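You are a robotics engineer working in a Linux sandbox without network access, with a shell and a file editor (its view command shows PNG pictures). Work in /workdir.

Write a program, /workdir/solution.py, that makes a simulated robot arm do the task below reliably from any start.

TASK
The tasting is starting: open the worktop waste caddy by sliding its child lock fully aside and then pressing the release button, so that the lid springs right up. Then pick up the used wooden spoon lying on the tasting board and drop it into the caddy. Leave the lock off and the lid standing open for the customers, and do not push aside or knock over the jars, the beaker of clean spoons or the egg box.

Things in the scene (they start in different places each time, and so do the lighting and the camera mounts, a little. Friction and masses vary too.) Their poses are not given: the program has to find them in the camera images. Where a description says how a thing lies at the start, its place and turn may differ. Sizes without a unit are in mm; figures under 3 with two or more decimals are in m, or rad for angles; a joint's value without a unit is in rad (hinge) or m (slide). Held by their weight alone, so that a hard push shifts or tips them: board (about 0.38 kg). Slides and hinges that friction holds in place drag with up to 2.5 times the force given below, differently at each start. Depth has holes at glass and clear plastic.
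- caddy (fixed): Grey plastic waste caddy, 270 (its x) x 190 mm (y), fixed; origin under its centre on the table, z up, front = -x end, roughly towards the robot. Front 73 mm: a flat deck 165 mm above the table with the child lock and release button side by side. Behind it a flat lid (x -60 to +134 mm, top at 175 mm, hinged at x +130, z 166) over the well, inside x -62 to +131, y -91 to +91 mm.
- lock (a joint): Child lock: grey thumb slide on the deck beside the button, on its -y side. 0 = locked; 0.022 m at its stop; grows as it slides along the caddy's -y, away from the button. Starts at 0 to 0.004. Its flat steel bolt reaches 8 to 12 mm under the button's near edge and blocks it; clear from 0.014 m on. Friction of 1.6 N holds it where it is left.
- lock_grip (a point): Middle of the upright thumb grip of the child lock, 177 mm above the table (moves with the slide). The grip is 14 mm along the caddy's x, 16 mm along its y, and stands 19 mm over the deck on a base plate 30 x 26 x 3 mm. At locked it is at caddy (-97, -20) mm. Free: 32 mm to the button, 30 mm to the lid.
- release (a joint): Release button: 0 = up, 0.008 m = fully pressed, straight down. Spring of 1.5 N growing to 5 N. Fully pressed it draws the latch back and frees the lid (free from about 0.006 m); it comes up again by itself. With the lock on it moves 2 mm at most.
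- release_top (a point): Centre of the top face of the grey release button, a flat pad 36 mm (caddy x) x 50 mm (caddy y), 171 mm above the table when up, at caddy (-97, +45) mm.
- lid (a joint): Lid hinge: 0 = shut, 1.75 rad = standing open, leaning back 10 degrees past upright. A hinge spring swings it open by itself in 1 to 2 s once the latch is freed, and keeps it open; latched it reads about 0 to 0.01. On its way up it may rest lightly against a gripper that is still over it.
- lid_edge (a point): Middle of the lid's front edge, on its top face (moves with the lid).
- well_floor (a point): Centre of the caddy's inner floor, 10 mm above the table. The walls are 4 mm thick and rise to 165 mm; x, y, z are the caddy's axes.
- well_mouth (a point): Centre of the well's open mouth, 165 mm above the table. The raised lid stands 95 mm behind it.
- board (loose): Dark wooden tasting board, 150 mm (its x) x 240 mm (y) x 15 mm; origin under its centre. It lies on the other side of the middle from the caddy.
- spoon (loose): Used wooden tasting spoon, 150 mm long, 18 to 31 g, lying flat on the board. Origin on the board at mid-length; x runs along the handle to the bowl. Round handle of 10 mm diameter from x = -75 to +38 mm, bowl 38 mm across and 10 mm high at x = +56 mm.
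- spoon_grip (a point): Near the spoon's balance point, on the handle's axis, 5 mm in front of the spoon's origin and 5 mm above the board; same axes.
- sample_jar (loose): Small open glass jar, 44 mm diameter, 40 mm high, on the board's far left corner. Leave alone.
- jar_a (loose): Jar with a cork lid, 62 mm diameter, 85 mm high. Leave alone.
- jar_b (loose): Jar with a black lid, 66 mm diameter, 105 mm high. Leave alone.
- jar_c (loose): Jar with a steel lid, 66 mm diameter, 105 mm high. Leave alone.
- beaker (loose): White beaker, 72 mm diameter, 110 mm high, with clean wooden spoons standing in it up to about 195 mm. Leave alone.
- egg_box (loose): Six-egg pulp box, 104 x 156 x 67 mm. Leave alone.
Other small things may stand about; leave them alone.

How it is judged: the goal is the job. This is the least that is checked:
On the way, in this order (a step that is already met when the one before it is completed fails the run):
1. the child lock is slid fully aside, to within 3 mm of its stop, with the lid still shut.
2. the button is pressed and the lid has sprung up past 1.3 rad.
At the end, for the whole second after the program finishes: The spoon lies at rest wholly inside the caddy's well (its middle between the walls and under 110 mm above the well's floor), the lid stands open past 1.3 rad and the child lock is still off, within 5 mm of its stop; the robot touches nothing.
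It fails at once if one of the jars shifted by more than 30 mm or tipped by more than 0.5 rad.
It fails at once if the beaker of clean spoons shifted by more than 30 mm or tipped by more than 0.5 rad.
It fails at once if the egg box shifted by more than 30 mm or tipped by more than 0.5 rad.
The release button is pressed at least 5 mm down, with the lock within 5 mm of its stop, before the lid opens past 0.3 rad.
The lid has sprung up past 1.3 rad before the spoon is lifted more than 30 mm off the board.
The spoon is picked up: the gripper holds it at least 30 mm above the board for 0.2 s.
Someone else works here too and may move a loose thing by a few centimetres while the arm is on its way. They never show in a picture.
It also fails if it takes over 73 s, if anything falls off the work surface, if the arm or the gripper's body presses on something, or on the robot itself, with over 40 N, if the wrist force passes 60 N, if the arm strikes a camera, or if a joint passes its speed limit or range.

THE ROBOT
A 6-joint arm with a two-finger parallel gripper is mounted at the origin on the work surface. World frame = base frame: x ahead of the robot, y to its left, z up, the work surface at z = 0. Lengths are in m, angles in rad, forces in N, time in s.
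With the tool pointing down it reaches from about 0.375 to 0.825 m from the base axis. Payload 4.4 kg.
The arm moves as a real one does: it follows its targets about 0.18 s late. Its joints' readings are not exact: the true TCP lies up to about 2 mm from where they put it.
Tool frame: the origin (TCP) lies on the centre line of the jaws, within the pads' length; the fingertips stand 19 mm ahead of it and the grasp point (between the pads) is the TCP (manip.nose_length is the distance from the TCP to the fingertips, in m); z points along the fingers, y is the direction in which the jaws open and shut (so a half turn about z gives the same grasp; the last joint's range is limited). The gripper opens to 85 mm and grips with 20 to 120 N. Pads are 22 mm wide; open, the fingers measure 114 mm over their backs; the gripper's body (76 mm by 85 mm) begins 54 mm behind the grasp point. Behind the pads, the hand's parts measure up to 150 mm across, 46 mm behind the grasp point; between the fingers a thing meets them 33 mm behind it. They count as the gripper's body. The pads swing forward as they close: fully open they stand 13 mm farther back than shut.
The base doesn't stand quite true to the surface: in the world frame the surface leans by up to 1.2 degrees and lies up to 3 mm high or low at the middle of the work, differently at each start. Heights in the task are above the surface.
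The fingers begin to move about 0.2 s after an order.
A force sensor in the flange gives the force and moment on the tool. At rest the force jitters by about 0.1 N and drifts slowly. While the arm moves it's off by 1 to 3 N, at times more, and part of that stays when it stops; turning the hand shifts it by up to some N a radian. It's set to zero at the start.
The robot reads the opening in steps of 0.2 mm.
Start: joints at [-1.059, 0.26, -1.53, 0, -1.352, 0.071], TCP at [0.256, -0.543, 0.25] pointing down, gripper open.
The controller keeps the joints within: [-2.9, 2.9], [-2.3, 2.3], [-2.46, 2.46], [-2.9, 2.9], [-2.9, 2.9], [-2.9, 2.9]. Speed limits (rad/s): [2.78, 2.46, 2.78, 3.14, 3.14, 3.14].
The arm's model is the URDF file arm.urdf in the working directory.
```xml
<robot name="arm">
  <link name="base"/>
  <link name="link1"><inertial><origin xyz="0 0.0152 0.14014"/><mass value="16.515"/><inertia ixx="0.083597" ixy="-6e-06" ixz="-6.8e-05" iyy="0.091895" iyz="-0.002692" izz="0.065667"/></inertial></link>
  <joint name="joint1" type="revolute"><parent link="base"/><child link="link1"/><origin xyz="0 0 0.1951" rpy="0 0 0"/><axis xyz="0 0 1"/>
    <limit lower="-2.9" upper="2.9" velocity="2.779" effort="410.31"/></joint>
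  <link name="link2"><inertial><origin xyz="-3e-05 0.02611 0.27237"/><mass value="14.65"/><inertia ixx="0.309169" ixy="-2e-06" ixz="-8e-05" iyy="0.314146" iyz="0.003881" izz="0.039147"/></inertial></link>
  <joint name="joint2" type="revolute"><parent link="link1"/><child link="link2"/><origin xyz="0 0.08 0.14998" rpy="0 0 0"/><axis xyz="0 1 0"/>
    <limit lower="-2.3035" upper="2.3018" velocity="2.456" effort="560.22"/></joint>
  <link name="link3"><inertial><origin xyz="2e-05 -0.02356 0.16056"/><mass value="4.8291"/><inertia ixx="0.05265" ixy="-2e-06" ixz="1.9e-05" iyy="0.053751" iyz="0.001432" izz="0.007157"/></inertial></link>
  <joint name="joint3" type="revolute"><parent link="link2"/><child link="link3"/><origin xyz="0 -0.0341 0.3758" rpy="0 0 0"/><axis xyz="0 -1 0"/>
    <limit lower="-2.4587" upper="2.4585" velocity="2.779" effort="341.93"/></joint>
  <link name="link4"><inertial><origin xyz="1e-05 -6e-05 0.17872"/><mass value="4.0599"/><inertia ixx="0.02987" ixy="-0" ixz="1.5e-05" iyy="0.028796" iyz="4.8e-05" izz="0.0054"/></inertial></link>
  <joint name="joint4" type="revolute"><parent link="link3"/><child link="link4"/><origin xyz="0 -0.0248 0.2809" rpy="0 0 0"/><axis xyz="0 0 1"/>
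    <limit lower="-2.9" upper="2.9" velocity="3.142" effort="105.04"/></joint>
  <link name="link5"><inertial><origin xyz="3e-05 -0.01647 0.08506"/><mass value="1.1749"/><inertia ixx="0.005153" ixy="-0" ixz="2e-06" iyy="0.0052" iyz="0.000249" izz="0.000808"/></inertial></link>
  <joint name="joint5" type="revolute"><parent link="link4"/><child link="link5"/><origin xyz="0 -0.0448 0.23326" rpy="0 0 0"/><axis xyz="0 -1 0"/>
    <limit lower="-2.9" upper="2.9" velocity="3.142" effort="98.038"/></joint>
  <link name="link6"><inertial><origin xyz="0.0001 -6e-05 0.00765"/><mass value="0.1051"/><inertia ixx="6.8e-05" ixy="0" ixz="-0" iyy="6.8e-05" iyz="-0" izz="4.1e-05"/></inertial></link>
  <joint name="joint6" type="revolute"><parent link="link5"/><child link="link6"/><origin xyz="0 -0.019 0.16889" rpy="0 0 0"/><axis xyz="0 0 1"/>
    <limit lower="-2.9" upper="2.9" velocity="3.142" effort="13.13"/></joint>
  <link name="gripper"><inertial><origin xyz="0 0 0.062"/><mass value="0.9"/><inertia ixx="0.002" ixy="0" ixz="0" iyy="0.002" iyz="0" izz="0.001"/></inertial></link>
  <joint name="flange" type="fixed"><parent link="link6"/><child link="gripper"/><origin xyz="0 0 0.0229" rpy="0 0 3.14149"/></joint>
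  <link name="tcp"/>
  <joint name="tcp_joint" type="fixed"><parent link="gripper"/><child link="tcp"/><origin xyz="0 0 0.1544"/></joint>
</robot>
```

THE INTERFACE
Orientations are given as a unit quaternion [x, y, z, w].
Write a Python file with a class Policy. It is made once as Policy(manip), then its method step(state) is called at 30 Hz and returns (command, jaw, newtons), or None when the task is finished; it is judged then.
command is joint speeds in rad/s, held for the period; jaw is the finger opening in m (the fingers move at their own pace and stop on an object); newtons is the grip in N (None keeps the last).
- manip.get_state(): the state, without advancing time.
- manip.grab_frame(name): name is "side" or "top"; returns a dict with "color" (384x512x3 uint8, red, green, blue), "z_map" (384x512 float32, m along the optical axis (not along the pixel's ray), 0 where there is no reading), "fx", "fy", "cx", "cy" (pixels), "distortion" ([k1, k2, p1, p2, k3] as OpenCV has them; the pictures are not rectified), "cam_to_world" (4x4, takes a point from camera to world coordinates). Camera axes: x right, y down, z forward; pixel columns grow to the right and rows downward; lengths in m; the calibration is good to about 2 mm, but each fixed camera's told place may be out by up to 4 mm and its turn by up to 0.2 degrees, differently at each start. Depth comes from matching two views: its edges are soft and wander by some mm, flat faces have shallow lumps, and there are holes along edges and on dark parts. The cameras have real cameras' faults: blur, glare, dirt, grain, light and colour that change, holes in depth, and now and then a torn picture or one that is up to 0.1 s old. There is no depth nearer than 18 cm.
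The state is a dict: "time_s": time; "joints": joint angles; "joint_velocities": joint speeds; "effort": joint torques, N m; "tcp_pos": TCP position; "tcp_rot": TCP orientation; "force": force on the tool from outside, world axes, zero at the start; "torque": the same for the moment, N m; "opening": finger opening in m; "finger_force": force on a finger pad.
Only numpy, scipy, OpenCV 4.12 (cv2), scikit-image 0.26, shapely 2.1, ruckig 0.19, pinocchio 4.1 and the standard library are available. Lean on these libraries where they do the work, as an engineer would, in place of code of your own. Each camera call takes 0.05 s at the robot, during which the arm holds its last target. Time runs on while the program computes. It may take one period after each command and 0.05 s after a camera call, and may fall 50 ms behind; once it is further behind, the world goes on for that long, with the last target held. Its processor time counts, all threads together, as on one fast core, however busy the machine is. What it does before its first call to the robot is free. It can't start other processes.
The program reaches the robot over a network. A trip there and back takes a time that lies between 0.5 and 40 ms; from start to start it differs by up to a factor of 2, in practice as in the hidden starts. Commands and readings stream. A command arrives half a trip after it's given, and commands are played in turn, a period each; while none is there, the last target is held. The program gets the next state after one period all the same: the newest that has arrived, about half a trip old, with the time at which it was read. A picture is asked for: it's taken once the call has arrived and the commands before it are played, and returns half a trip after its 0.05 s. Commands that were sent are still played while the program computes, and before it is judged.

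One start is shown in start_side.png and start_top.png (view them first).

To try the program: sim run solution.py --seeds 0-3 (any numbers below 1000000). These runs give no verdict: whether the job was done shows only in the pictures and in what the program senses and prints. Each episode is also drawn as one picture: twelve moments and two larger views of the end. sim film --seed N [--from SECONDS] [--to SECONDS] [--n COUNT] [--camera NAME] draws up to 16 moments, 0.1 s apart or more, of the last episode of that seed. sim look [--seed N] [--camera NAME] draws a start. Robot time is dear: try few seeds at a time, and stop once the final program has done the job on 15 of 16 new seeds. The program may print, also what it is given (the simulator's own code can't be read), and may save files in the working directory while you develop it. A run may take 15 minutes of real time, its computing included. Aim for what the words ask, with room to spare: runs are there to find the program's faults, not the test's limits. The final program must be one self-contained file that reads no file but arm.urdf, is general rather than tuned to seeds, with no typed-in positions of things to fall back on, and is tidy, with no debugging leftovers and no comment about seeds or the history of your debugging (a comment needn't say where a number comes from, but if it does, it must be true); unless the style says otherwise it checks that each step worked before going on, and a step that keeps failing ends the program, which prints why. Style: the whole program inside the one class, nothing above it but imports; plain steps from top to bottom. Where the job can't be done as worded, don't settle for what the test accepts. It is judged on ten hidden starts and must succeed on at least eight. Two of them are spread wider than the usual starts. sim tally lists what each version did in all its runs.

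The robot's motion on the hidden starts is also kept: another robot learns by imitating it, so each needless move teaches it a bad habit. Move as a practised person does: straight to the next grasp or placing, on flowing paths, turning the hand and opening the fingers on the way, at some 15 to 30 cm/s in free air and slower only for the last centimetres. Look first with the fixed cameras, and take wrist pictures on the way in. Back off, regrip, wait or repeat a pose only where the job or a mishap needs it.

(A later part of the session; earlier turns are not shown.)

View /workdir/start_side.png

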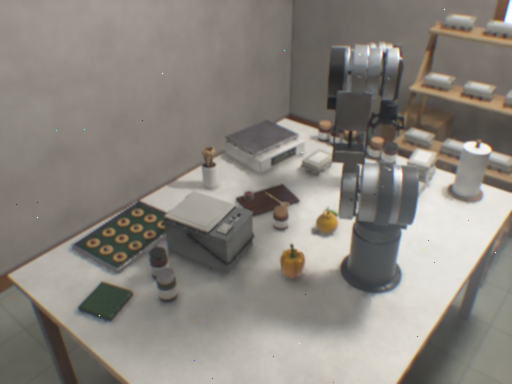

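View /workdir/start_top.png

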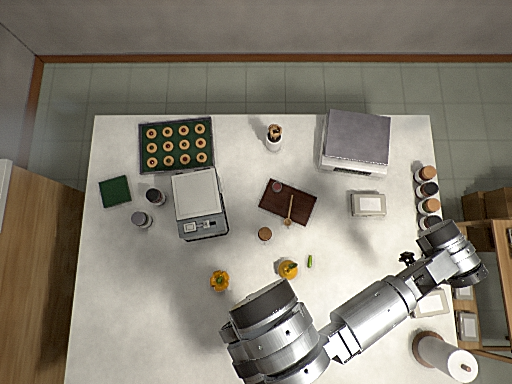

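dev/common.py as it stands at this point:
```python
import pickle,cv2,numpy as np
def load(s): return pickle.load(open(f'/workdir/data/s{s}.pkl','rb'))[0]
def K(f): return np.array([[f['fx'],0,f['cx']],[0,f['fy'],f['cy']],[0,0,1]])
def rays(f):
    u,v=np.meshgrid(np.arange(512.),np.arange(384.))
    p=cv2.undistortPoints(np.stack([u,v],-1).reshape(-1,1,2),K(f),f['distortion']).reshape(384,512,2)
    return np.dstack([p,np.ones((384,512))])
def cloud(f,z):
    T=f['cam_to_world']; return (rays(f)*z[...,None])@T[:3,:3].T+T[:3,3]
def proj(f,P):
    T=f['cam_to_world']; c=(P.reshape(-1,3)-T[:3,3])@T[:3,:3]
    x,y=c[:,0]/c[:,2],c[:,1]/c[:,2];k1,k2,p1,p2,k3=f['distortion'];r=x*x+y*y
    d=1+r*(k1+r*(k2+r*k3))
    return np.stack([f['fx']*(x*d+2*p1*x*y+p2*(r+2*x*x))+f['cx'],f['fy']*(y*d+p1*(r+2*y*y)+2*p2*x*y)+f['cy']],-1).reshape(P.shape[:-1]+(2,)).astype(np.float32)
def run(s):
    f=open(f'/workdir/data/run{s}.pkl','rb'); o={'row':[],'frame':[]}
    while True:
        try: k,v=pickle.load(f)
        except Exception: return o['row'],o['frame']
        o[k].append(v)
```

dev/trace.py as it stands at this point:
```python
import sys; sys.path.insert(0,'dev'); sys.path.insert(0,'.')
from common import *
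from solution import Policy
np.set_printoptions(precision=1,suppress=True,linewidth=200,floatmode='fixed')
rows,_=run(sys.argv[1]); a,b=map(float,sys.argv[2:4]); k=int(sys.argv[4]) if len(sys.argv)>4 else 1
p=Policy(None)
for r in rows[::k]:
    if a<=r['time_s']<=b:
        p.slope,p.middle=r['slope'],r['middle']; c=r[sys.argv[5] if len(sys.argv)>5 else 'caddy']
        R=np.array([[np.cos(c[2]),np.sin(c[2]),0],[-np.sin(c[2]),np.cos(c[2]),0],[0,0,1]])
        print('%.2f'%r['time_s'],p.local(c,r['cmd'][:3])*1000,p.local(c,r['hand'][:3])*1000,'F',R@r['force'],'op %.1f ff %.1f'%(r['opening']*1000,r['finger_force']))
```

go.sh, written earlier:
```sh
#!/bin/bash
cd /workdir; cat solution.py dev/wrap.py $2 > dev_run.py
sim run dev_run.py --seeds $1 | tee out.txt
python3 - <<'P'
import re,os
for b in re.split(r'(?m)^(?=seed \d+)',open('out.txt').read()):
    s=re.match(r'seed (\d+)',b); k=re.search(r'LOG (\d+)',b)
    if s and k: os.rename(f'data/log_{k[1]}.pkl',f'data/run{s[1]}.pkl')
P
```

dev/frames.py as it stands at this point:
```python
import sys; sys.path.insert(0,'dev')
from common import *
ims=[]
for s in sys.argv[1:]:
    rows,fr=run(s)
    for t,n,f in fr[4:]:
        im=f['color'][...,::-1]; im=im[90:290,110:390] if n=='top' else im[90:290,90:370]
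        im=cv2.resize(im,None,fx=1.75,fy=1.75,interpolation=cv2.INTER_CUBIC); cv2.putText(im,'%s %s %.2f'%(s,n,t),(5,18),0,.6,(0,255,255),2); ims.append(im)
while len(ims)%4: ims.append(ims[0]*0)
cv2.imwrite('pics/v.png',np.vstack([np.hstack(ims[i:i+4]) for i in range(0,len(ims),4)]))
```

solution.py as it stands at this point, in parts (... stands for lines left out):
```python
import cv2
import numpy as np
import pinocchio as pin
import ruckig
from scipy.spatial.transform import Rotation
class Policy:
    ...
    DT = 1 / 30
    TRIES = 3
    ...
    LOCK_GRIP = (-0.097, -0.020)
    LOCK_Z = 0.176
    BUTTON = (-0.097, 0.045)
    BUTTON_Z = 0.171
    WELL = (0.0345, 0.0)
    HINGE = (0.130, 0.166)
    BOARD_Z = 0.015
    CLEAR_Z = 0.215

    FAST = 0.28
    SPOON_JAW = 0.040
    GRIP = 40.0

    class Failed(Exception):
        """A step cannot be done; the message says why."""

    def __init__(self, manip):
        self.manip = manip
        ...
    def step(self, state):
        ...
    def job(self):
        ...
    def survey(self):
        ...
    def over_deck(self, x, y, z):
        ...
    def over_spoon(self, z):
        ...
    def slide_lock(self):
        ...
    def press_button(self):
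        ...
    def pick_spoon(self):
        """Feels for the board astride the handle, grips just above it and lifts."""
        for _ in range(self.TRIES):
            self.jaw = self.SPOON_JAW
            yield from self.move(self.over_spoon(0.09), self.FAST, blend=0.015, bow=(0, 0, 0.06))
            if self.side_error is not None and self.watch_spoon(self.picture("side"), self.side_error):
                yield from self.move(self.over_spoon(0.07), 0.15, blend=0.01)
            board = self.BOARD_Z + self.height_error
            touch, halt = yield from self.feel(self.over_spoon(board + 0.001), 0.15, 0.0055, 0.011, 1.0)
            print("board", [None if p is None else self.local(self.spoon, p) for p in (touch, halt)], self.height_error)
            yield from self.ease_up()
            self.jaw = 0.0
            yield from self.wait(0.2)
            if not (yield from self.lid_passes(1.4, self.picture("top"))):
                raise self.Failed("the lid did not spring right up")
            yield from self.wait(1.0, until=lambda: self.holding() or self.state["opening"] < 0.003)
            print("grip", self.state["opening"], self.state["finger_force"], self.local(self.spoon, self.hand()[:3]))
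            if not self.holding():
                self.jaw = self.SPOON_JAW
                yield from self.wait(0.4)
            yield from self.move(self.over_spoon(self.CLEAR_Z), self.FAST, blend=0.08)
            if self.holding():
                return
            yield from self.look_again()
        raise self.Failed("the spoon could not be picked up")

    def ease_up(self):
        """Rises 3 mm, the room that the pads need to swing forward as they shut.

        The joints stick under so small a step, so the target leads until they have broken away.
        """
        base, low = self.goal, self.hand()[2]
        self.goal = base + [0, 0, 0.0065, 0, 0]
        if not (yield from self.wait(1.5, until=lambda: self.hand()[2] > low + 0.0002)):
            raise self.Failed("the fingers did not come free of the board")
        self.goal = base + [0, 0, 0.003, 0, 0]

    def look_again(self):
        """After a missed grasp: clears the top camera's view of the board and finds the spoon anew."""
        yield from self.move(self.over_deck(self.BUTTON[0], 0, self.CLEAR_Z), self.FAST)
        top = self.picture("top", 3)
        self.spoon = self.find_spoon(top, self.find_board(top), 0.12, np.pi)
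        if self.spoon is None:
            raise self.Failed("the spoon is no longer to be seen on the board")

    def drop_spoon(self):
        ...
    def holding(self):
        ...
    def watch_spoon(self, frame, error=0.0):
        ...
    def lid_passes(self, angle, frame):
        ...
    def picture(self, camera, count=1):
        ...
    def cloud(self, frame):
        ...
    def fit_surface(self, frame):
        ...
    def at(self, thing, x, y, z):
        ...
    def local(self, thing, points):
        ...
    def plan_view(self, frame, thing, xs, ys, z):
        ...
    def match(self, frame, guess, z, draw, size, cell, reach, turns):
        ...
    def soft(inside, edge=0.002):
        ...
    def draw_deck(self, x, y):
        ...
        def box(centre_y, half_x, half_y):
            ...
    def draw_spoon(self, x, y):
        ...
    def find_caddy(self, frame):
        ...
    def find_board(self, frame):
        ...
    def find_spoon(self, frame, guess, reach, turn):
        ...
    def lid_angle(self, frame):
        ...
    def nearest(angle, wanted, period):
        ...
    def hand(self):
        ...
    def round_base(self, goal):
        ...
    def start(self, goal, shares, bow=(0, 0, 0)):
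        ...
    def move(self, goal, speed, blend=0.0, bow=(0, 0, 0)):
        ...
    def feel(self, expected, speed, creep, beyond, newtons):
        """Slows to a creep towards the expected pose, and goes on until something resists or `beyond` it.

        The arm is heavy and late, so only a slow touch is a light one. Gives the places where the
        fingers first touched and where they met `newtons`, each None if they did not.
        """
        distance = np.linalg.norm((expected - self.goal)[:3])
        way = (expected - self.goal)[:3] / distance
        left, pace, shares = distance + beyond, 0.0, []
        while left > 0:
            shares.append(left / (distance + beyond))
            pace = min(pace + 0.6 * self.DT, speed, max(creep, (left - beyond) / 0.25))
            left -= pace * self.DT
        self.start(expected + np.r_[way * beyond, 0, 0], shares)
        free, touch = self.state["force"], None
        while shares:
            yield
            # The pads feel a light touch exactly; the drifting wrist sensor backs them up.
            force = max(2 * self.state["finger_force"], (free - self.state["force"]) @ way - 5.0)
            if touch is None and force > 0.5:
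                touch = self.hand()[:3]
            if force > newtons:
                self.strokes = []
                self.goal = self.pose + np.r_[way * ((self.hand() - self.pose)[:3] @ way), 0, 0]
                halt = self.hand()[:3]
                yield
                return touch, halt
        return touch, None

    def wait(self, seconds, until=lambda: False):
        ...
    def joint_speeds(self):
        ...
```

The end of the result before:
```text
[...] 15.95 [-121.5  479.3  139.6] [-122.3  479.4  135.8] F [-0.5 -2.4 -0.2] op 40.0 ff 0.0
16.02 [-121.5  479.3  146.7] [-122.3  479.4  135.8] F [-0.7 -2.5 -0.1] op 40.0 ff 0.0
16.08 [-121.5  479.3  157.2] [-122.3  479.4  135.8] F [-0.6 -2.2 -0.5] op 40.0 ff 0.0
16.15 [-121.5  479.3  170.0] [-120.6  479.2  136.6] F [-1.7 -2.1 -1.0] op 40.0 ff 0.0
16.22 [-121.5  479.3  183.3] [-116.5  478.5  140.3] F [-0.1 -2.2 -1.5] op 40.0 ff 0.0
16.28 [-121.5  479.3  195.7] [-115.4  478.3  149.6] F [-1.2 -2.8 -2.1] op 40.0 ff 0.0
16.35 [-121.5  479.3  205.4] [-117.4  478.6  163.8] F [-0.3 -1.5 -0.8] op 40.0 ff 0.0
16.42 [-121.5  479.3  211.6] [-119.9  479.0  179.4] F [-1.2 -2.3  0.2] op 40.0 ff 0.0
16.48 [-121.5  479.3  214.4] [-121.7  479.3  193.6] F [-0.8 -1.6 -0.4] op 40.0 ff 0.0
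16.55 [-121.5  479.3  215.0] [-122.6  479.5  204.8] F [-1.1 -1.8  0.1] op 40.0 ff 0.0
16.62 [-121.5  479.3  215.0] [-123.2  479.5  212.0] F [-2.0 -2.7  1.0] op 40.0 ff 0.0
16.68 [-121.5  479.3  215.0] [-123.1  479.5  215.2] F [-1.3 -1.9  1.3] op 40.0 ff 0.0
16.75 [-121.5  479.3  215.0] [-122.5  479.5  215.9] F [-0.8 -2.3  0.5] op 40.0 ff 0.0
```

```bash
cd /workdir; cat > dev/edit.py <<'PY'
s=open('solution.py').read()
def rep(a,b):
    global s
    assert s.count(a)==1,a
    s=s.replace(a,b)
a=s.index("    def ease_up"); b=s.index("    def look_again")
s=s[:a]+s[b:]
rep('''            yield from self.ease_up()
''','''            if halt is not None:
                # Settle 3 mm above the touch: the pads need that room to swing forward as they shut.
                if not (yield from self.wait(1.5, until=lambda: self.hand()[2] > halt[2] + 0.0001)):
                    raise self.Failed("the fingers did not come free of the board")
                self.goal = self.goal + [0, 0, 0.003 - self.RELIEF, 0, 0]
''')
rep('''                self.goal = self.pose + np.r_[way * ((self.hand() - self.pose)[:3] @ way), 0, 0]
                halt = self.hand()[:3]
''','''                halt = self.hand()[:3]
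                self.goal = self.pose + np.r_[way * ((halt - self.pose[:3]) @ way - self.RELIEF), 0, 0]
''')
rep('''    FAST = 0.28
''','''    FAST = 0.28
    RELIEF = 0.0065  # how far the target must draw back from a contact before the joints break loose
''')
open('solution.py','w').write(s)
PY
python3 dev/edit.py
cat > dev/peek.py <<'E'
_Logged = Policy
class Policy(_Logged):
    def job(self):
        yield from super().job()
        print("END %.2f" % self.state["time_s"])
        yield from self.move(np.r_[self.at(self.caddy, -0.06, 0.17 if self.caddy[1] > 0 else -0.17, 0.23), self.goal[3:]], 0.35)
        yield from self.wait(0.2)
E
cat > dev/ends.py <<'E'
import sys; sys.path.insert(0,'dev'); sys.path.insert(0,'.')
from common import *
from solution import Policy
ims=[]
for s in sys.argv[1:]:
    rows,fr=run(s); r=rows[-1]; p=Policy(None); p.slope,p.middle=r['slope'],r['middle']
    tops=[f for t,n,f in fr if n=='top']
    o=[p.plan_view(f,(0,0,0),np.arange(.92,.28,-.003),np.arange(.58,-.58,-.003),.06) for f in (tops[0],tops[-1])]
    g=np.arange(.16,-.16,-.0015)[:len(o[0])]; w=p.plan_view(tops[-1],r['caddy'],np.linspace(.16,-.16,len(o[0])),np.linspace(.13,-.13,174),.165)
    w=255*(w/w.max())**.6
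    im=np.ascontiguousarray(np.hstack(o+[w])[...,::-1]).astype(np.uint8); cv2.putText(im,s,(5,20),0,.7,(0,0,255),2); ims.append(im)
if len(ims)%2: ims.append(ims[0]*0)
cv2.imwrite('pics/v.png',np.vstack([np.hstack(ims[i:i+2]) for i in range(0,len(ims),2)]))
E
dev/go.sh 2-7 dev/peek.py | grep -v "LOG\|drawn"; python3 dev/ends.py 2 3 4 5 6 7
```

View /workdir/pics/v.png

```text
seed 2: ran (15.18 s, 0.12 s of it while the program computed)
  peaks (forces smoothed over 0.04 s; joint_speed as a share of its limit): {'wrist_N': 21.97, 'joint_speed': 0.26}
  printed:
    lock [array([-0.0958, -0.0108,  0.1794]), array([-0.0955, -0.0191,  0.1782])]
    button [array([-0.0925,  0.0451,  0.172 ]), array([-0.0925,  0.0453,  0.1698])]
    watch top [ 0.    0.   -0.03] 0.9678624
    lid 0.13214834265391942
    lid 0.4532279712146855
    watch side [0. 0. 0.] 0.91736704
    board [array([0.0043, 0.0005, 0.0143]), array([0.0043, 0.0005, 0.0143])] 0.005112289385611215
    lid 0.1294145539153025
    lid 0.09926545398532298
    lid 0.12732409767847613
    lid 0.11046188289382705
    Stopped: the lid did not spring right up
seed 3: ran (18.08 s, 0.12 s of it while the program computed)
  peaks (forces smoothed over 0.04 s; joint_speed as a share of its limit): {'wrist_N': 32.95, 'joint_speed': 0.26}
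  printed:
    lock [array([-0.097 , -0.0062,  0.1787]), array([-0.0966, -0.0254,  0.1766])]
    button [array([-0.0927,  0.0446,  0.1702]), array([-0.0931,  0.0445,  0.1618])]
    watch top [0. 0. 0.] 0.9453416
    lid 1.0408935604553644
    watch side [0. 0. 0.] 0.94190085
    board [array([ 0.0046, -0.0001,  0.012 ]), array([ 0.0046, -0.0001,  0.012 ])] -0.0028157716307500172
    lid 1.7623130923048058
    grip 0.008299 33.627355098724365 [0.005  0.0001 0.0143]
    release 0.007913 39.06117796897888
    Done: the lock is off, the lid is up and the spoon was let go inside the well.
    END 15.38
seed 4: ran (19.85 s, 0.11 s of it while the program computed)
  peaks (forces smoothed over 0.04 s; joint_speed as a share of its limit): {'wrist_N': 26.38, 'joint_speed': 0.25}
  printed:
    lock [array([-0.0986,  0.0001,  0.1765]), array([-0.0959, -0.0197,  0.1777])]
    button [array([-0.0927,  0.0456,  0.1757]), array([-0.0928,  0.0454,  0.1677])]
    watch top [0. 0. 0.] 0.9585361
    lid 1.2000474459586061
    watch side [0. 0. 0.] 0.8692657
    board [array([ 0.0044, -0.0001,  0.0184]), array([ 0.0044, -0.0001,  0.0184])] 0.0030148165020093395
    lid 1.7724059440592708
    grip 0.007913 38.95572602748871 [0.0051 0.0001 0.0207]
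    release 0.007913 39.04860734939575
    Done: the lock is off, the lid is up and the spoon was let go inside the well.
    END 17.14
seed 5: ran (18.62 s, 0.11 s of it while the program computed)
  peaks (forces smoothed over 0.04 s; joint_speed as a share of its limit): {'wrist_N': 26.36, 'joint_speed': 0.26}
  printed:
    lock [array([-0.0984, -0.004 ,  0.1778]), array([-0.0991, -0.0241,  0.1744])]
    button [array([-0.0925,  0.045 ,  0.1723]), array([-0.0929,  0.045 ,  0.164 ])]
    watch top [0.   0.   0.03] 0.95043874
    lid 1.0327721076069574
    watch side [-0.0012  0.0018 -0.03  ] 0.9210905
    board [array([ 0.0047, -0.0005,  0.013 ]), array([ 0.0047, -0.0005,  0.0129])] -0.0006959574833094878
    lid 1.7881797736138916
    grip 0.007913 38.94815683364868 [ 0.005  -0.0002  0.0154]
    release 0.007913 38.99087190628052
    Done: the lock is off, the lid is up and the spoon was let go inside the well.
    END 15.91
seed 6: ran (19.56 s, 0.09 s of it while the program computed)
  peaks (forces smoothed over 0.04 s; joint_speed as a share of its limit): {'wrist_N': 24.65, 'joint_speed': 0.29}
  printed:
    lock [array([-0.0979,  0.0004,  0.1775]), array([-0.0952, -0.0215,  0.1783])]
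    button [array([-0.0925,  0.0455,  0.1763]), array([-0.0929,  0.0455,  0.1684])]
    watch top [-0.0013  0.0007  0.03  ] 0.92045647
    lid 1.1088677087837877
    watch side [0. 0. 0.] 0.90961885
    board [array([ 0.0045, -0.0001,  0.017 ]), array([ 0.0045, -0.0001,  0.017 ])] 0.003761100427471422
    lid 1.7539162203117207
    grip 0.009264 10.026576519012451 [0.0052 0.     0.0192]
    release 0.007913 39.01362061500549
    Done: the lock is off, the lid is up and the spoon was let go inside the well.
    END 16.85
seed 7: ran (18.17 s, 0.1 s of it while the program computed)
  peaks (forces smoothed over 0.04 s; joint_speed as a share of its limit): {'wrist_N': 22.71, 'joint_speed': 0.24}
  printed:
    lock [array([-0.0979, -0.    ,  0.1786]), array([-0.0971, -0.0217,  0.1767])]
    button [array([-0.0939,  0.0443,  0.1745]), array([-0.0926,  0.0449,  0.1662])]
    watch top [0. 0. 0.] 0.9601142
    lid 1.0555615400277947
    watch side [0. 0. 0.] 0.95340073
    board [array([ 0.0048, -0.0004,  0.0157]), array([ 0.0048, -0.0004,  0.0157])] 0.0015370900063238063
    lid 1.7746283197668355
    grip 0.007913 38.96339535713196 [ 0.0047 -0.0005  0.0183]
    release 0.007913 38.987072110176086
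    Done: the lock is off, the lid is up and the spoon was let go inside the well.
    END 15.47
6 run
```

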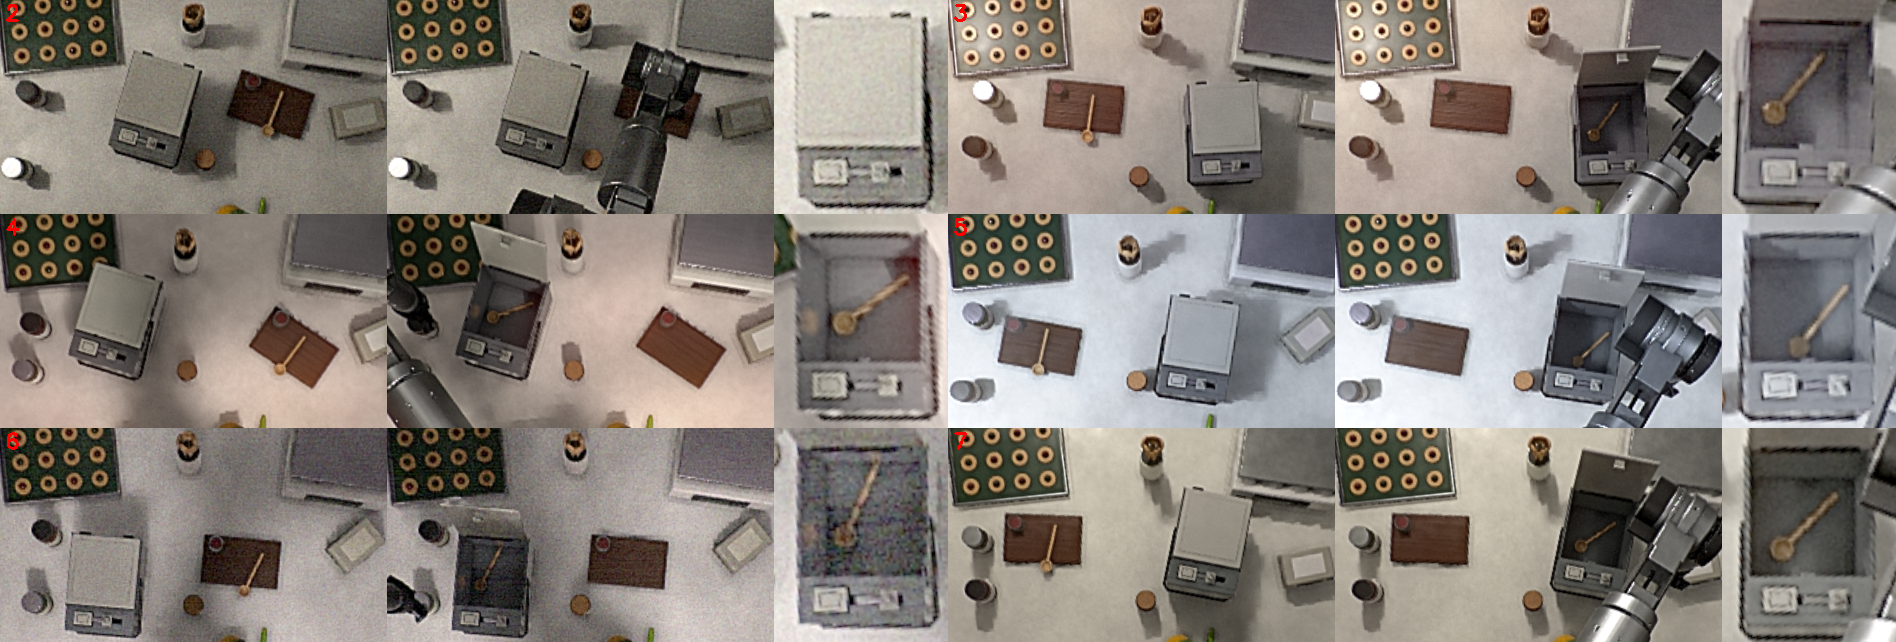

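```bash
cd /workdir; python3 dev/trace.py 2 3.9 5.3 1; for s in 3 4 5 6 7; do echo; python3 dev/trace.py $s 0 7 1 | awk '$NF>0' | head -40 | awk 'NR%2==1' | head -18; done
```

```text
3.92 [-97.0  -2.3 178.8] [-98.4   5.6 178.7] F [-0.2  1.4  0.9] op 0.0 ff 0.0
3.96 [-97.0  -3.3 178.7] [-98.6   4.5 177.9] F [-0.2  0.9  0.0] op 0.0 ff 0.0
3.99 [-97.0  -4.4 178.6] [-98.6   3.4 177.4] F [ 0.2  1.4 -0.2] op 0.0 ff 0.0
4.03 [-97.0  -5.4 178.4] [-98.4   2.1 177.1] F [ 0.5  0.4 -0.9] op 0.0 ff 0.0
4.06 [-97.0  -6.5 178.3] [-98.1   0.9 177.1] F [ 1.2  0.9 -0.6] op 0.0 ff 0.0
4.09 [-97.0  -7.6 178.2] [-97.8  -0.4 177.3] F [0.8 0.6 0.4] op 0.0 ff 0.0
4.12 [-97.0  -8.6 178.1] [-97.4  -1.6 177.5] F [-0.7  0.2  0.6] op 0.0 ff 0.0
4.16 [-97.0  -9.7 178.0] [-97.1  -2.8 177.9] F [-1.4  0.3  0.5] op 0.0 ff 0.0
4.19 [-97.0 -10.7 177.9] [-96.8  -4.0 178.3] F [-0.8  1.1  0.9] op 0.0 ff 0.0
4.22 [-97.0 -11.8 177.8] [-96.5  -5.1 178.7] F [-0.3  1.4  0.4] op 0.0 ff 0.0
4.26 [-97.0 -12.9 177.6] [-96.3  -6.3 179.0] F [0.9 1.0 0.3] op 0.0 ff 0.0
4.29 [-97.0 -13.9 177.5] [-96.1  -7.4 179.3] F [ 0.3  1.5 -0.1] op 0.0 ff 0.0
4.33 [-97.0 -15.0 177.4] [-96.0  -8.5 179.4] F [ 1.1  1.0 -0.3] op 0.0 ff 0.0
4.36 [-97.0 -16.1 177.3] [-95.9  -9.7 179.5] F [-0.0  0.8  0.2] op 0.0 ff 0.0
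4.39 [-97.0 -17.1 177.2] [-95.8 -10.8 179.4] F [-0.3  4.8  0.9] op -0.0 ff 1.9
4.42 [-97.0 -18.2 177.1] [-95.7 -11.8 179.3] F [-2.7  4.5  3.3] op -0.0 ff 1.7
4.46 [-97.0 -19.2 176.9] [-95.7 -12.9 179.2] F [-1.6  5.2  3.7] op -0.0 ff 1.7
4.49 [-97.0 -20.3 176.8] [-95.6 -13.9 179.1] F [-1.5  5.5  3.5] op -0.0 ff 1.7
4.53 [-97.0 -21.3 176.7] [-95.5 -15.0 178.9] F [-1.6  4.5  4.1] op -0.0 ff 1.7
4.56 [-97.0 -22.2 176.6] [-95.5 -16.1 178.7] F [-0.6  4.9  5.2] op -0.0 ff 2.4
4.59 [-97.0 -23.0 176.5] [-95.5 -17.2 178.5] F [-0.7  4.3  7.9] op -0.0 ff 3.9
4.62 [-97.0 -23.7 176.5] [-95.5 -18.2 178.3] F [ 0.0  3.9 11.6] op -0.0 ff 5.9
4.66 [-97.0 -12.5 177.7] [-95.5 -19.1 178.2] F [-1.4  4.1 14.0] op -0.0 ff 6.9
4.69 [-97.0 -12.5 177.7] [-95.5 -20.1 178.2] F [-2.0  3.5 14.9] op -0.0 ff 7.1
4.72 [-97.0 -12.2 177.9] [-95.5 -20.9 178.2] F [-1.2  3.5 12.7] op -0.0 ff 6.9
4.76 [-96.9 -11.6 178.3] [-95.5 -21.1 178.4] F [-0.8  3.9  5.5] op -0.0 ff 5.3
4.79 [-96.9 -10.3 179.1] [-95.6 -21.0 178.4] F [1.1 2.1 6.4] op -0.0 ff 4.7
4.83 [-96.7  -8.2 180.4] [-95.7 -20.7 178.3] F [ 3.4 -2.4  7.8] op 0.0 ff 4.1
4.86 [-96.5  -5.3 182.0] [-96.0 -20.2 178.2] F [ 9.5 -2.7 11.1] op 0.0 ff 5.7
4.89 [-96.3  -1.6 184.0] [-96.2 -19.4 178.2] F [13.7 -3.6 12.9] op 0.0 ff 6.4
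4.92 [-96.0   2.6 186.1] [-96.3 -18.2 178.3] F [ 8.0 -3.8  8.2] op 0.0 ff 4.2
4.96 [-95.7   7.2 188.1] [-96.3 -16.6 178.7] F [-1.1 -1.8  0.3] op 0.0 ff 0.7
4.99 [-95.4  11.8 189.9] [-96.0 -14.4 179.4] F [-0.3  0.3 -1.7] op 0.0 ff 0.0
5.03 [-95.1  16.5 191.4] [-96.1 -12.0 180.4] F [ 0.1  0.0 -1.4] op 0.0 ff 0.0
5.06 [-94.8  21.2 192.7] [-96.4  -9.1 181.9] F [-0.8 -0.8 -1.1] op 0.0 ff 0.0
5.09 [-94.5  25.9 193.7] [-96.4  -5.3 183.8] F [ 0.3 -0.9 -2.0] op 0.0 ff 0.0
5.12 [-94.2  30.4 194.4] [-96.1  -0.6 186.0] F [ 0.2 -1.3 -0.9] op 0.0 ff 0.0
5.16 [-93.9  34.5 194.8] [-95.5   4.8 188.3] F [-0.5 -0.5  0.4] op 0.0 ff 0.0
5.19 [-93.7  38.1 194.4] [-94.8  10.4 190.5] F [ 0.2  0.4 -0.7] op 0.0 ff 0.0
5.22 [-93.5  40.9 193.1] [-94.3  16.2 192.3] F [ 0.2  0.6 -0.5] op 0.0 ff 0.0
5.26 [-93.4  42.9 191.1] [-93.8  21.7 193.7] F [0.8 1.0 1.0] op 0.0 ff 0.0
5.29 [-93.3  44.1 189.0] [-93.6  27.0 194.4] F [-0.7  1.9 -0.4] op 0.0 ff 0.0

2.92 [-97.0 -12.9 177.6] [-97.0  -6.2 178.7] F [-3.1  3.0 -2.9] op -0.0 ff 1.3
2.99 [-97.0 -15.0 177.4] [-96.9  -8.4 178.5] F [-1.2  2.8  1.5] op -0.0 ff 1.4
3.06 [-97.0 -17.1 177.2] [-97.0 -10.4 178.1] F [-1.0  2.9  1.1] op -0.0 ff 1.4
3.12 [-97.0 -19.2 176.9] [-97.0 -12.7 177.7] F [-2.6  3.0  1.1] op -0.0 ff 1.4
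3.19 [-97.0 -21.3 176.7] [-96.9 -14.9 177.5] F [-1.7  2.8  0.9] op -0.0 ff 1.4
3.26 [-97.0 -23.0 176.5] [-96.9 -17.1 177.4] F [-1.6  2.4  1.3] op -0.0 ff 1.4
3.33 [-97.0 -24.2 176.4] [-96.9 -19.2 177.3] F [-2.7  2.4  1.3] op -0.0 ff 1.4
3.39 [-97.0 -25.3 176.3] [-96.8 -21.3 177.2] F [-2.8  2.3  0.9] op -0.0 ff 1.4
3.46 [-97.0 -26.4 176.2] [-96.7 -23.0 177.0] F [-2.2  2.6  1.2] op -0.0 ff 1.4
3.52 [-97.0 -27.4 176.1] [-96.7 -24.3 176.8] F [-1.3  2.5  1.2] op -0.0 ff 1.4
3.59 [-97.0 -28.5 175.9] [-96.7 -25.3 176.6] F [-2.7 11.0  5.9] op -0.0 ff 5.5
3.66 [-97.0 -18.9 177.0] [-96.5 -25.7 176.5] F [-9.9 21.0 14.5] op -0.0 ff 10.7
3.73 [-96.9 -18.0 177.5] [-96.4 -25.8 176.4] F [-13.9  25.1  20.1] op -0.0 ff 12.8
3.79 [-96.7 -14.6 179.5] [-96.0 -25.4 176.6] F [-15.0  13.6   4.0] op -0.0 ff 7.3
5.49 [-93.2  45.0 167.2] [-92.7  44.6 170.2] F [-0.7 -0.3 -0.4] op 0.0 ff 0.4
5.56 [-93.2  45.0 166.6] [-92.7  44.6 169.4] F [0.2 0.3 1.0] op 0.0 ff 1.0
5.62 [-93.2  45.0 166.0] [-92.7  44.6 168.6] F [0.7 0.5 1.4] op -0.0 ff 1.2
5.69 [-93.2  45.0 165.4] [-92.7  44.6 167.8] F [0.9 0.9 2.0] op -0.0 ff 1.3

4.52 [-97.0  -7.6 178.2] [-98.6   0.1 176.5] F [ 0.6  2.0 -1.1] op -0.0 ff 0.8
4.58 [-97.0  -9.7 178.0] [-97.9  -2.2 177.4] F [ 1.1  2.8 -0.9] op -0.0 ff 0.7
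4.65 [-97.0 -11.8 177.8] [-97.2  -4.5 178.4] F [ 2.3  2.3 -0.6] op -0.0 ff 0.7
4.72 [-97.0 -13.9 177.5] [-96.7  -6.8 179.3] F [ 1.7  2.0 -0.9] op -0.0 ff 0.7
4.78 [-97.0 -16.1 177.3] [-96.4  -9.0 179.6] F [1.5 1.3 0.8] op -0.0 ff 0.8
4.85 [-97.0 -18.2 177.1] [-96.3 -11.3 179.4] F [0.3 2.2 2.6] op -0.0 ff 1.2
4.92 [-97.0 -20.3 176.8] [-96.2 -13.5 179.0] F [2.0 3.2 3.5] op -0.0 ff 1.5
4.98 [-97.0 -22.2 176.6] [-96.1 -15.7 178.5] F [1.4 2.0 3.5] op -0.0 ff 1.5
5.05 [-97.0 -23.7 176.5] [-96.1 -18.0 178.0] F [2.0 2.8 2.9] op -0.0 ff 1.5
5.12 [-97.0 -13.1 177.6] [-95.9 -19.7 177.7] F [-2.4 14.9  8.2] op -0.0 ff 8.7
5.18 [-97.0 -12.8 177.8] [-95.6 -20.2 178.0] F [-8.6 25.9  2.1] op -0.0 ff 12.7
5.25 [-96.9 -10.9 179.0] [-95.7 -20.2 178.2] F [-7.1 25.0 -3.6] op -0.0 ff 11.0
5.32 [-96.6  -5.9 181.9] [-95.9 -19.6 177.9] F [-1.5 13.4  4.0] op -0.0 ff 7.1
6.48 [-93.2  45.0 171.1] [-92.7  45.6 175.7] F [2.4 0.5 1.6] op -0.0 ff 0.9
6.55 [-93.2  45.0 170.5] [-92.7  45.6 174.5] F [2.9 0.2 2.9] op -0.0 ff 1.2
6.62 [-93.2  45.0 169.9] [-92.7  45.6 173.4] F [ 2.7 -0.1  3.5] op -0.0 ff 1.4
6.68 [-93.2  45.0 169.3] [-92.7  45.6 172.4] F [3.2 0.0 3.6] op -0.0 ff 1.6
6.75 [-93.2  45.0 168.7] [-92.7  45.6 171.4] F [4.2 1.0 4.0] op -0.0 ff 1.8

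3.15 [-97.0 -10.7 177.9] [-98.4  -4.0 177.8] F [-1.1 -1.0  0.5] op -0.0 ff 0.8
3.22 [-97.0 -12.9 177.6] [-98.8  -6.1 177.0] F [1.5 1.3 7.2] op -0.0 ff 2.5
3.28 [-97.0 -15.0 177.4] [-99.1  -8.2 176.3] F [-1.2  0.9  6.1] op -0.0 ff 2.4
3.35 [-97.0 -17.1 177.2] [-99.1 -10.3 175.9] F [-1.3  1.3  6.3] op -0.0 ff 2.5
3.42 [-97.0 -19.2 176.9] [-99.1 -12.5 175.7] F [-2.6  1.3  5.4] op -0.0 ff 2.5
3.48 [-97.0 -21.3 176.7] [-99.1 -14.6 175.4] F [-2.3  0.9  5.6] op -0.0 ff 2.5
3.55 [-97.0 -23.0 176.5] [-99.1 -16.7 175.2] F [-1.3  0.4  5.7] op -0.0 ff 2.5
3.62 [-97.0 -24.2 176.4] [-99.1 -18.8 175.0] F [-2.2  1.0  5.9] op -0.0 ff 2.5
3.68 [-97.0 -25.3 176.3] [-99.1 -20.7 174.8] F [-1.2  1.4  6.1] op -0.0 ff 2.5
3.75 [-97.0 -26.4 176.2] [-99.1 -22.4 174.6] F [-1.5  0.5  5.8] op -0.0 ff 2.5
3.82 [-97.0 -27.4 176.1] [-99.1 -23.7 174.5] F [-1.5  3.5  7.3] op -0.0 ff 4.3
3.88 [-97.0 -17.8 177.1] [-99.0 -24.3 174.3] F [-3.2 12.7 15.0] op -0.0 ff 9.7
3.95 [-96.9 -16.9 177.7] [-98.9 -24.3 174.3] F [-6.5 13.5 15.2] op -0.0 ff 10.5
4.02 [-96.7 -13.5 179.6] [-98.6 -23.2 174.3] F [-1.6 -0.5  2.2] op -0.0 ff 1.1
5.48 [-93.2  45.0 169.0] [-92.5  45.0 172.1] F [-1.0 -2.7  1.0] op 0.0 ff 0.9
5.55 [-93.2  45.0 168.4] [-92.5  45.0 171.5] F [-0.5 -2.4  1.1] op 0.0 ff 1.0
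5.62 [-93.2  45.0 167.8] [-92.5  45.0 170.8] F [-0.7 -2.8  1.4] op 0.0 ff 1.2
5.68 [-93.2  45.0 167.2] [-92.6  45.0 169.9] F [-0.2 -2.5  2.5] op -0.0 ff 1.4

4.50 [-97.0  -6.5 178.3] [-97.9   0.4 177.5] F [-3.5  0.9 -1.4] op -0.0 ff 1.0
4.57 [-97.0  -8.6 178.1] [-97.2  -1.5 178.3] F [-4.3  3.0 -0.6] op -0.0 ff 1.5
4.63 [-97.0 -10.8 177.9] [-96.7  -3.6 179.1] F [-5.3  3.1 -1.1] op -0.0 ff 1.5
4.70 [-97.0 -12.9 177.6] [-96.3  -5.7 179.6] F [-5.2  2.9 -1.1] op -0.0 ff 1.6
4.77 [-97.0 -15.0 177.4] [-96.1  -7.9 179.7] F [-6.6  2.1 -0.0] op -0.0 ff 1.7
4.83 [-97.0 -17.1 177.2] [-96.0 -10.2 179.4] F [-7.9  3.5  2.8] op -0.0 ff 2.5
4.90 [-97.0 -19.2 176.9] [-95.9 -12.4 179.1] F [-7.8  3.9  5.9] op -0.0 ff 3.1
4.97 [-97.0 -21.3 176.7] [-95.7 -14.5 178.8] F [-6.4  2.9  6.3] op -0.0 ff 3.0
5.03 [-97.0 -23.0 176.5] [-95.5 -16.6 178.6] F [-6.4  3.5  6.7] op -0.0 ff 3.0
5.10 [-97.0 -24.2 176.4] [-95.4 -18.7 178.5] F [-5.7  2.8  5.9] op -0.0 ff 3.0
5.17 [-97.0 -25.3 176.3] [-95.3 -20.7 178.3] F [-6.0  2.9  5.7] op -0.0 ff 3.0
5.23 [-97.0 -14.8 177.4] [-95.1 -22.0 178.4] F [-11.9  21.7   6.6] op -0.0 ff 12.2
5.30 [-96.9 -13.9 178.0] [-95.1 -21.9 178.7] F [-12.4  19.8  -0.6] op -0.0 ff 9.3
5.37 [-96.7 -10.5 180.0] [-95.4 -21.7 178.3] F [-4.8 14.9  9.6] op -0.0 ff 9.2
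5.43 [-96.4  -3.9 183.6] [-95.9 -20.6 177.8] F [-1.7  1.9  4.1] op -0.0 ff 2.0
6.57 [-93.3  45.0 171.4] [-92.5  45.5 175.8] F [-4.3 -0.9  1.7] op 0.0 ff 1.0
6.63 [-93.3  45.0 170.8] [-92.5  45.5 174.7] F [-4.5 -1.5  1.9] op 0.0 ff 1.3
6.70 [-93.3  45.0 170.2] [-92.5  45.5 173.6] F [-3.7 -0.9  2.3] op -0.0 ff 1.5

3.04 [-97.0  -7.6 178.2] [-97.9  -0.0 178.6] F [-0.9  4.1 -0.6] op -0.0 ff 1.1
3.11 [-97.0  -9.7 178.0] [-98.0  -2.4 178.4] F [1.6 3.0 1.0] op -0.0 ff 1.4
3.17 [-97.0 -11.8 177.8] [-98.4  -4.9 177.8] F [1.3 3.3 3.8] op -0.0 ff 2.0
3.24 [-97.0 -13.9 177.5] [-99.1  -7.1 176.9] F [-0.5  3.1  4.4] op -0.0 ff 2.0
3.31 [-97.0 -16.0 177.3] [-99.2  -9.3 176.4] F [-2.3  3.5  5.1] op -0.0 ff 2.2
3.38 [-97.0 -18.2 177.1] [-98.9 -11.5 176.4] F [-4.6  3.0  2.5] op -0.0 ff 1.7
3.44 [-97.0 -20.3 176.8] [-98.5 -13.7 176.5] F [-5.1  3.9  1.4] op -0.0 ff 1.5
3.51 [-97.0 -22.2 176.6] [-98.0 -15.9 176.6] F [-4.6  3.0  1.2] op -0.0 ff 1.5
3.58 [-97.0 -23.7 176.5] [-97.4 -18.1 176.7] F [-5.7  4.4 -0.0] op -0.0 ff 1.5
3.64 [-97.0 -24.8 176.4] [-97.2 -20.2 176.7] F [-5.0  4.2 -0.2] op -0.0 ff 1.4
3.71 [-97.0 -15.2 177.4] [-97.1 -21.7 176.7] F [-6.9 14.0  2.1] op -0.0 ff 7.1
3.77 [-97.0 -14.9 177.6] [-97.1 -22.0 176.5] F [-9.7 21.2  8.9] op -0.0 ff 12.0
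3.84 [-96.9 -13.0 178.7] [-97.0 -21.6 176.5] F [-11.6  13.4   8.6] op -0.0 ff 8.1
4.94 [-93.2  45.0 172.6] [-93.9  44.3 174.5] F [-2.1  0.4  1.8] op 0.0 ff 1.0
5.01 [-93.2  45.0 172.0] [-93.7  44.3 173.7] F [-3.7  0.7  2.4] op 0.0 ff 1.0
5.08 [-93.2  45.0 171.4] [-93.1  44.3 173.6] F [-3.5  0.7  3.0] op 0.0 ff 1.0
5.14 [-93.2  45.0 170.8] [-92.7  44.4 173.5] F [-3.4 -0.3  2.9] op -0.0 ff 1.0
5.21 [-93.2  45.0 170.2] [-92.5  44.7 173.1] F [-3.1 -0.9  2.5] op -0.0 ff 1.1
```

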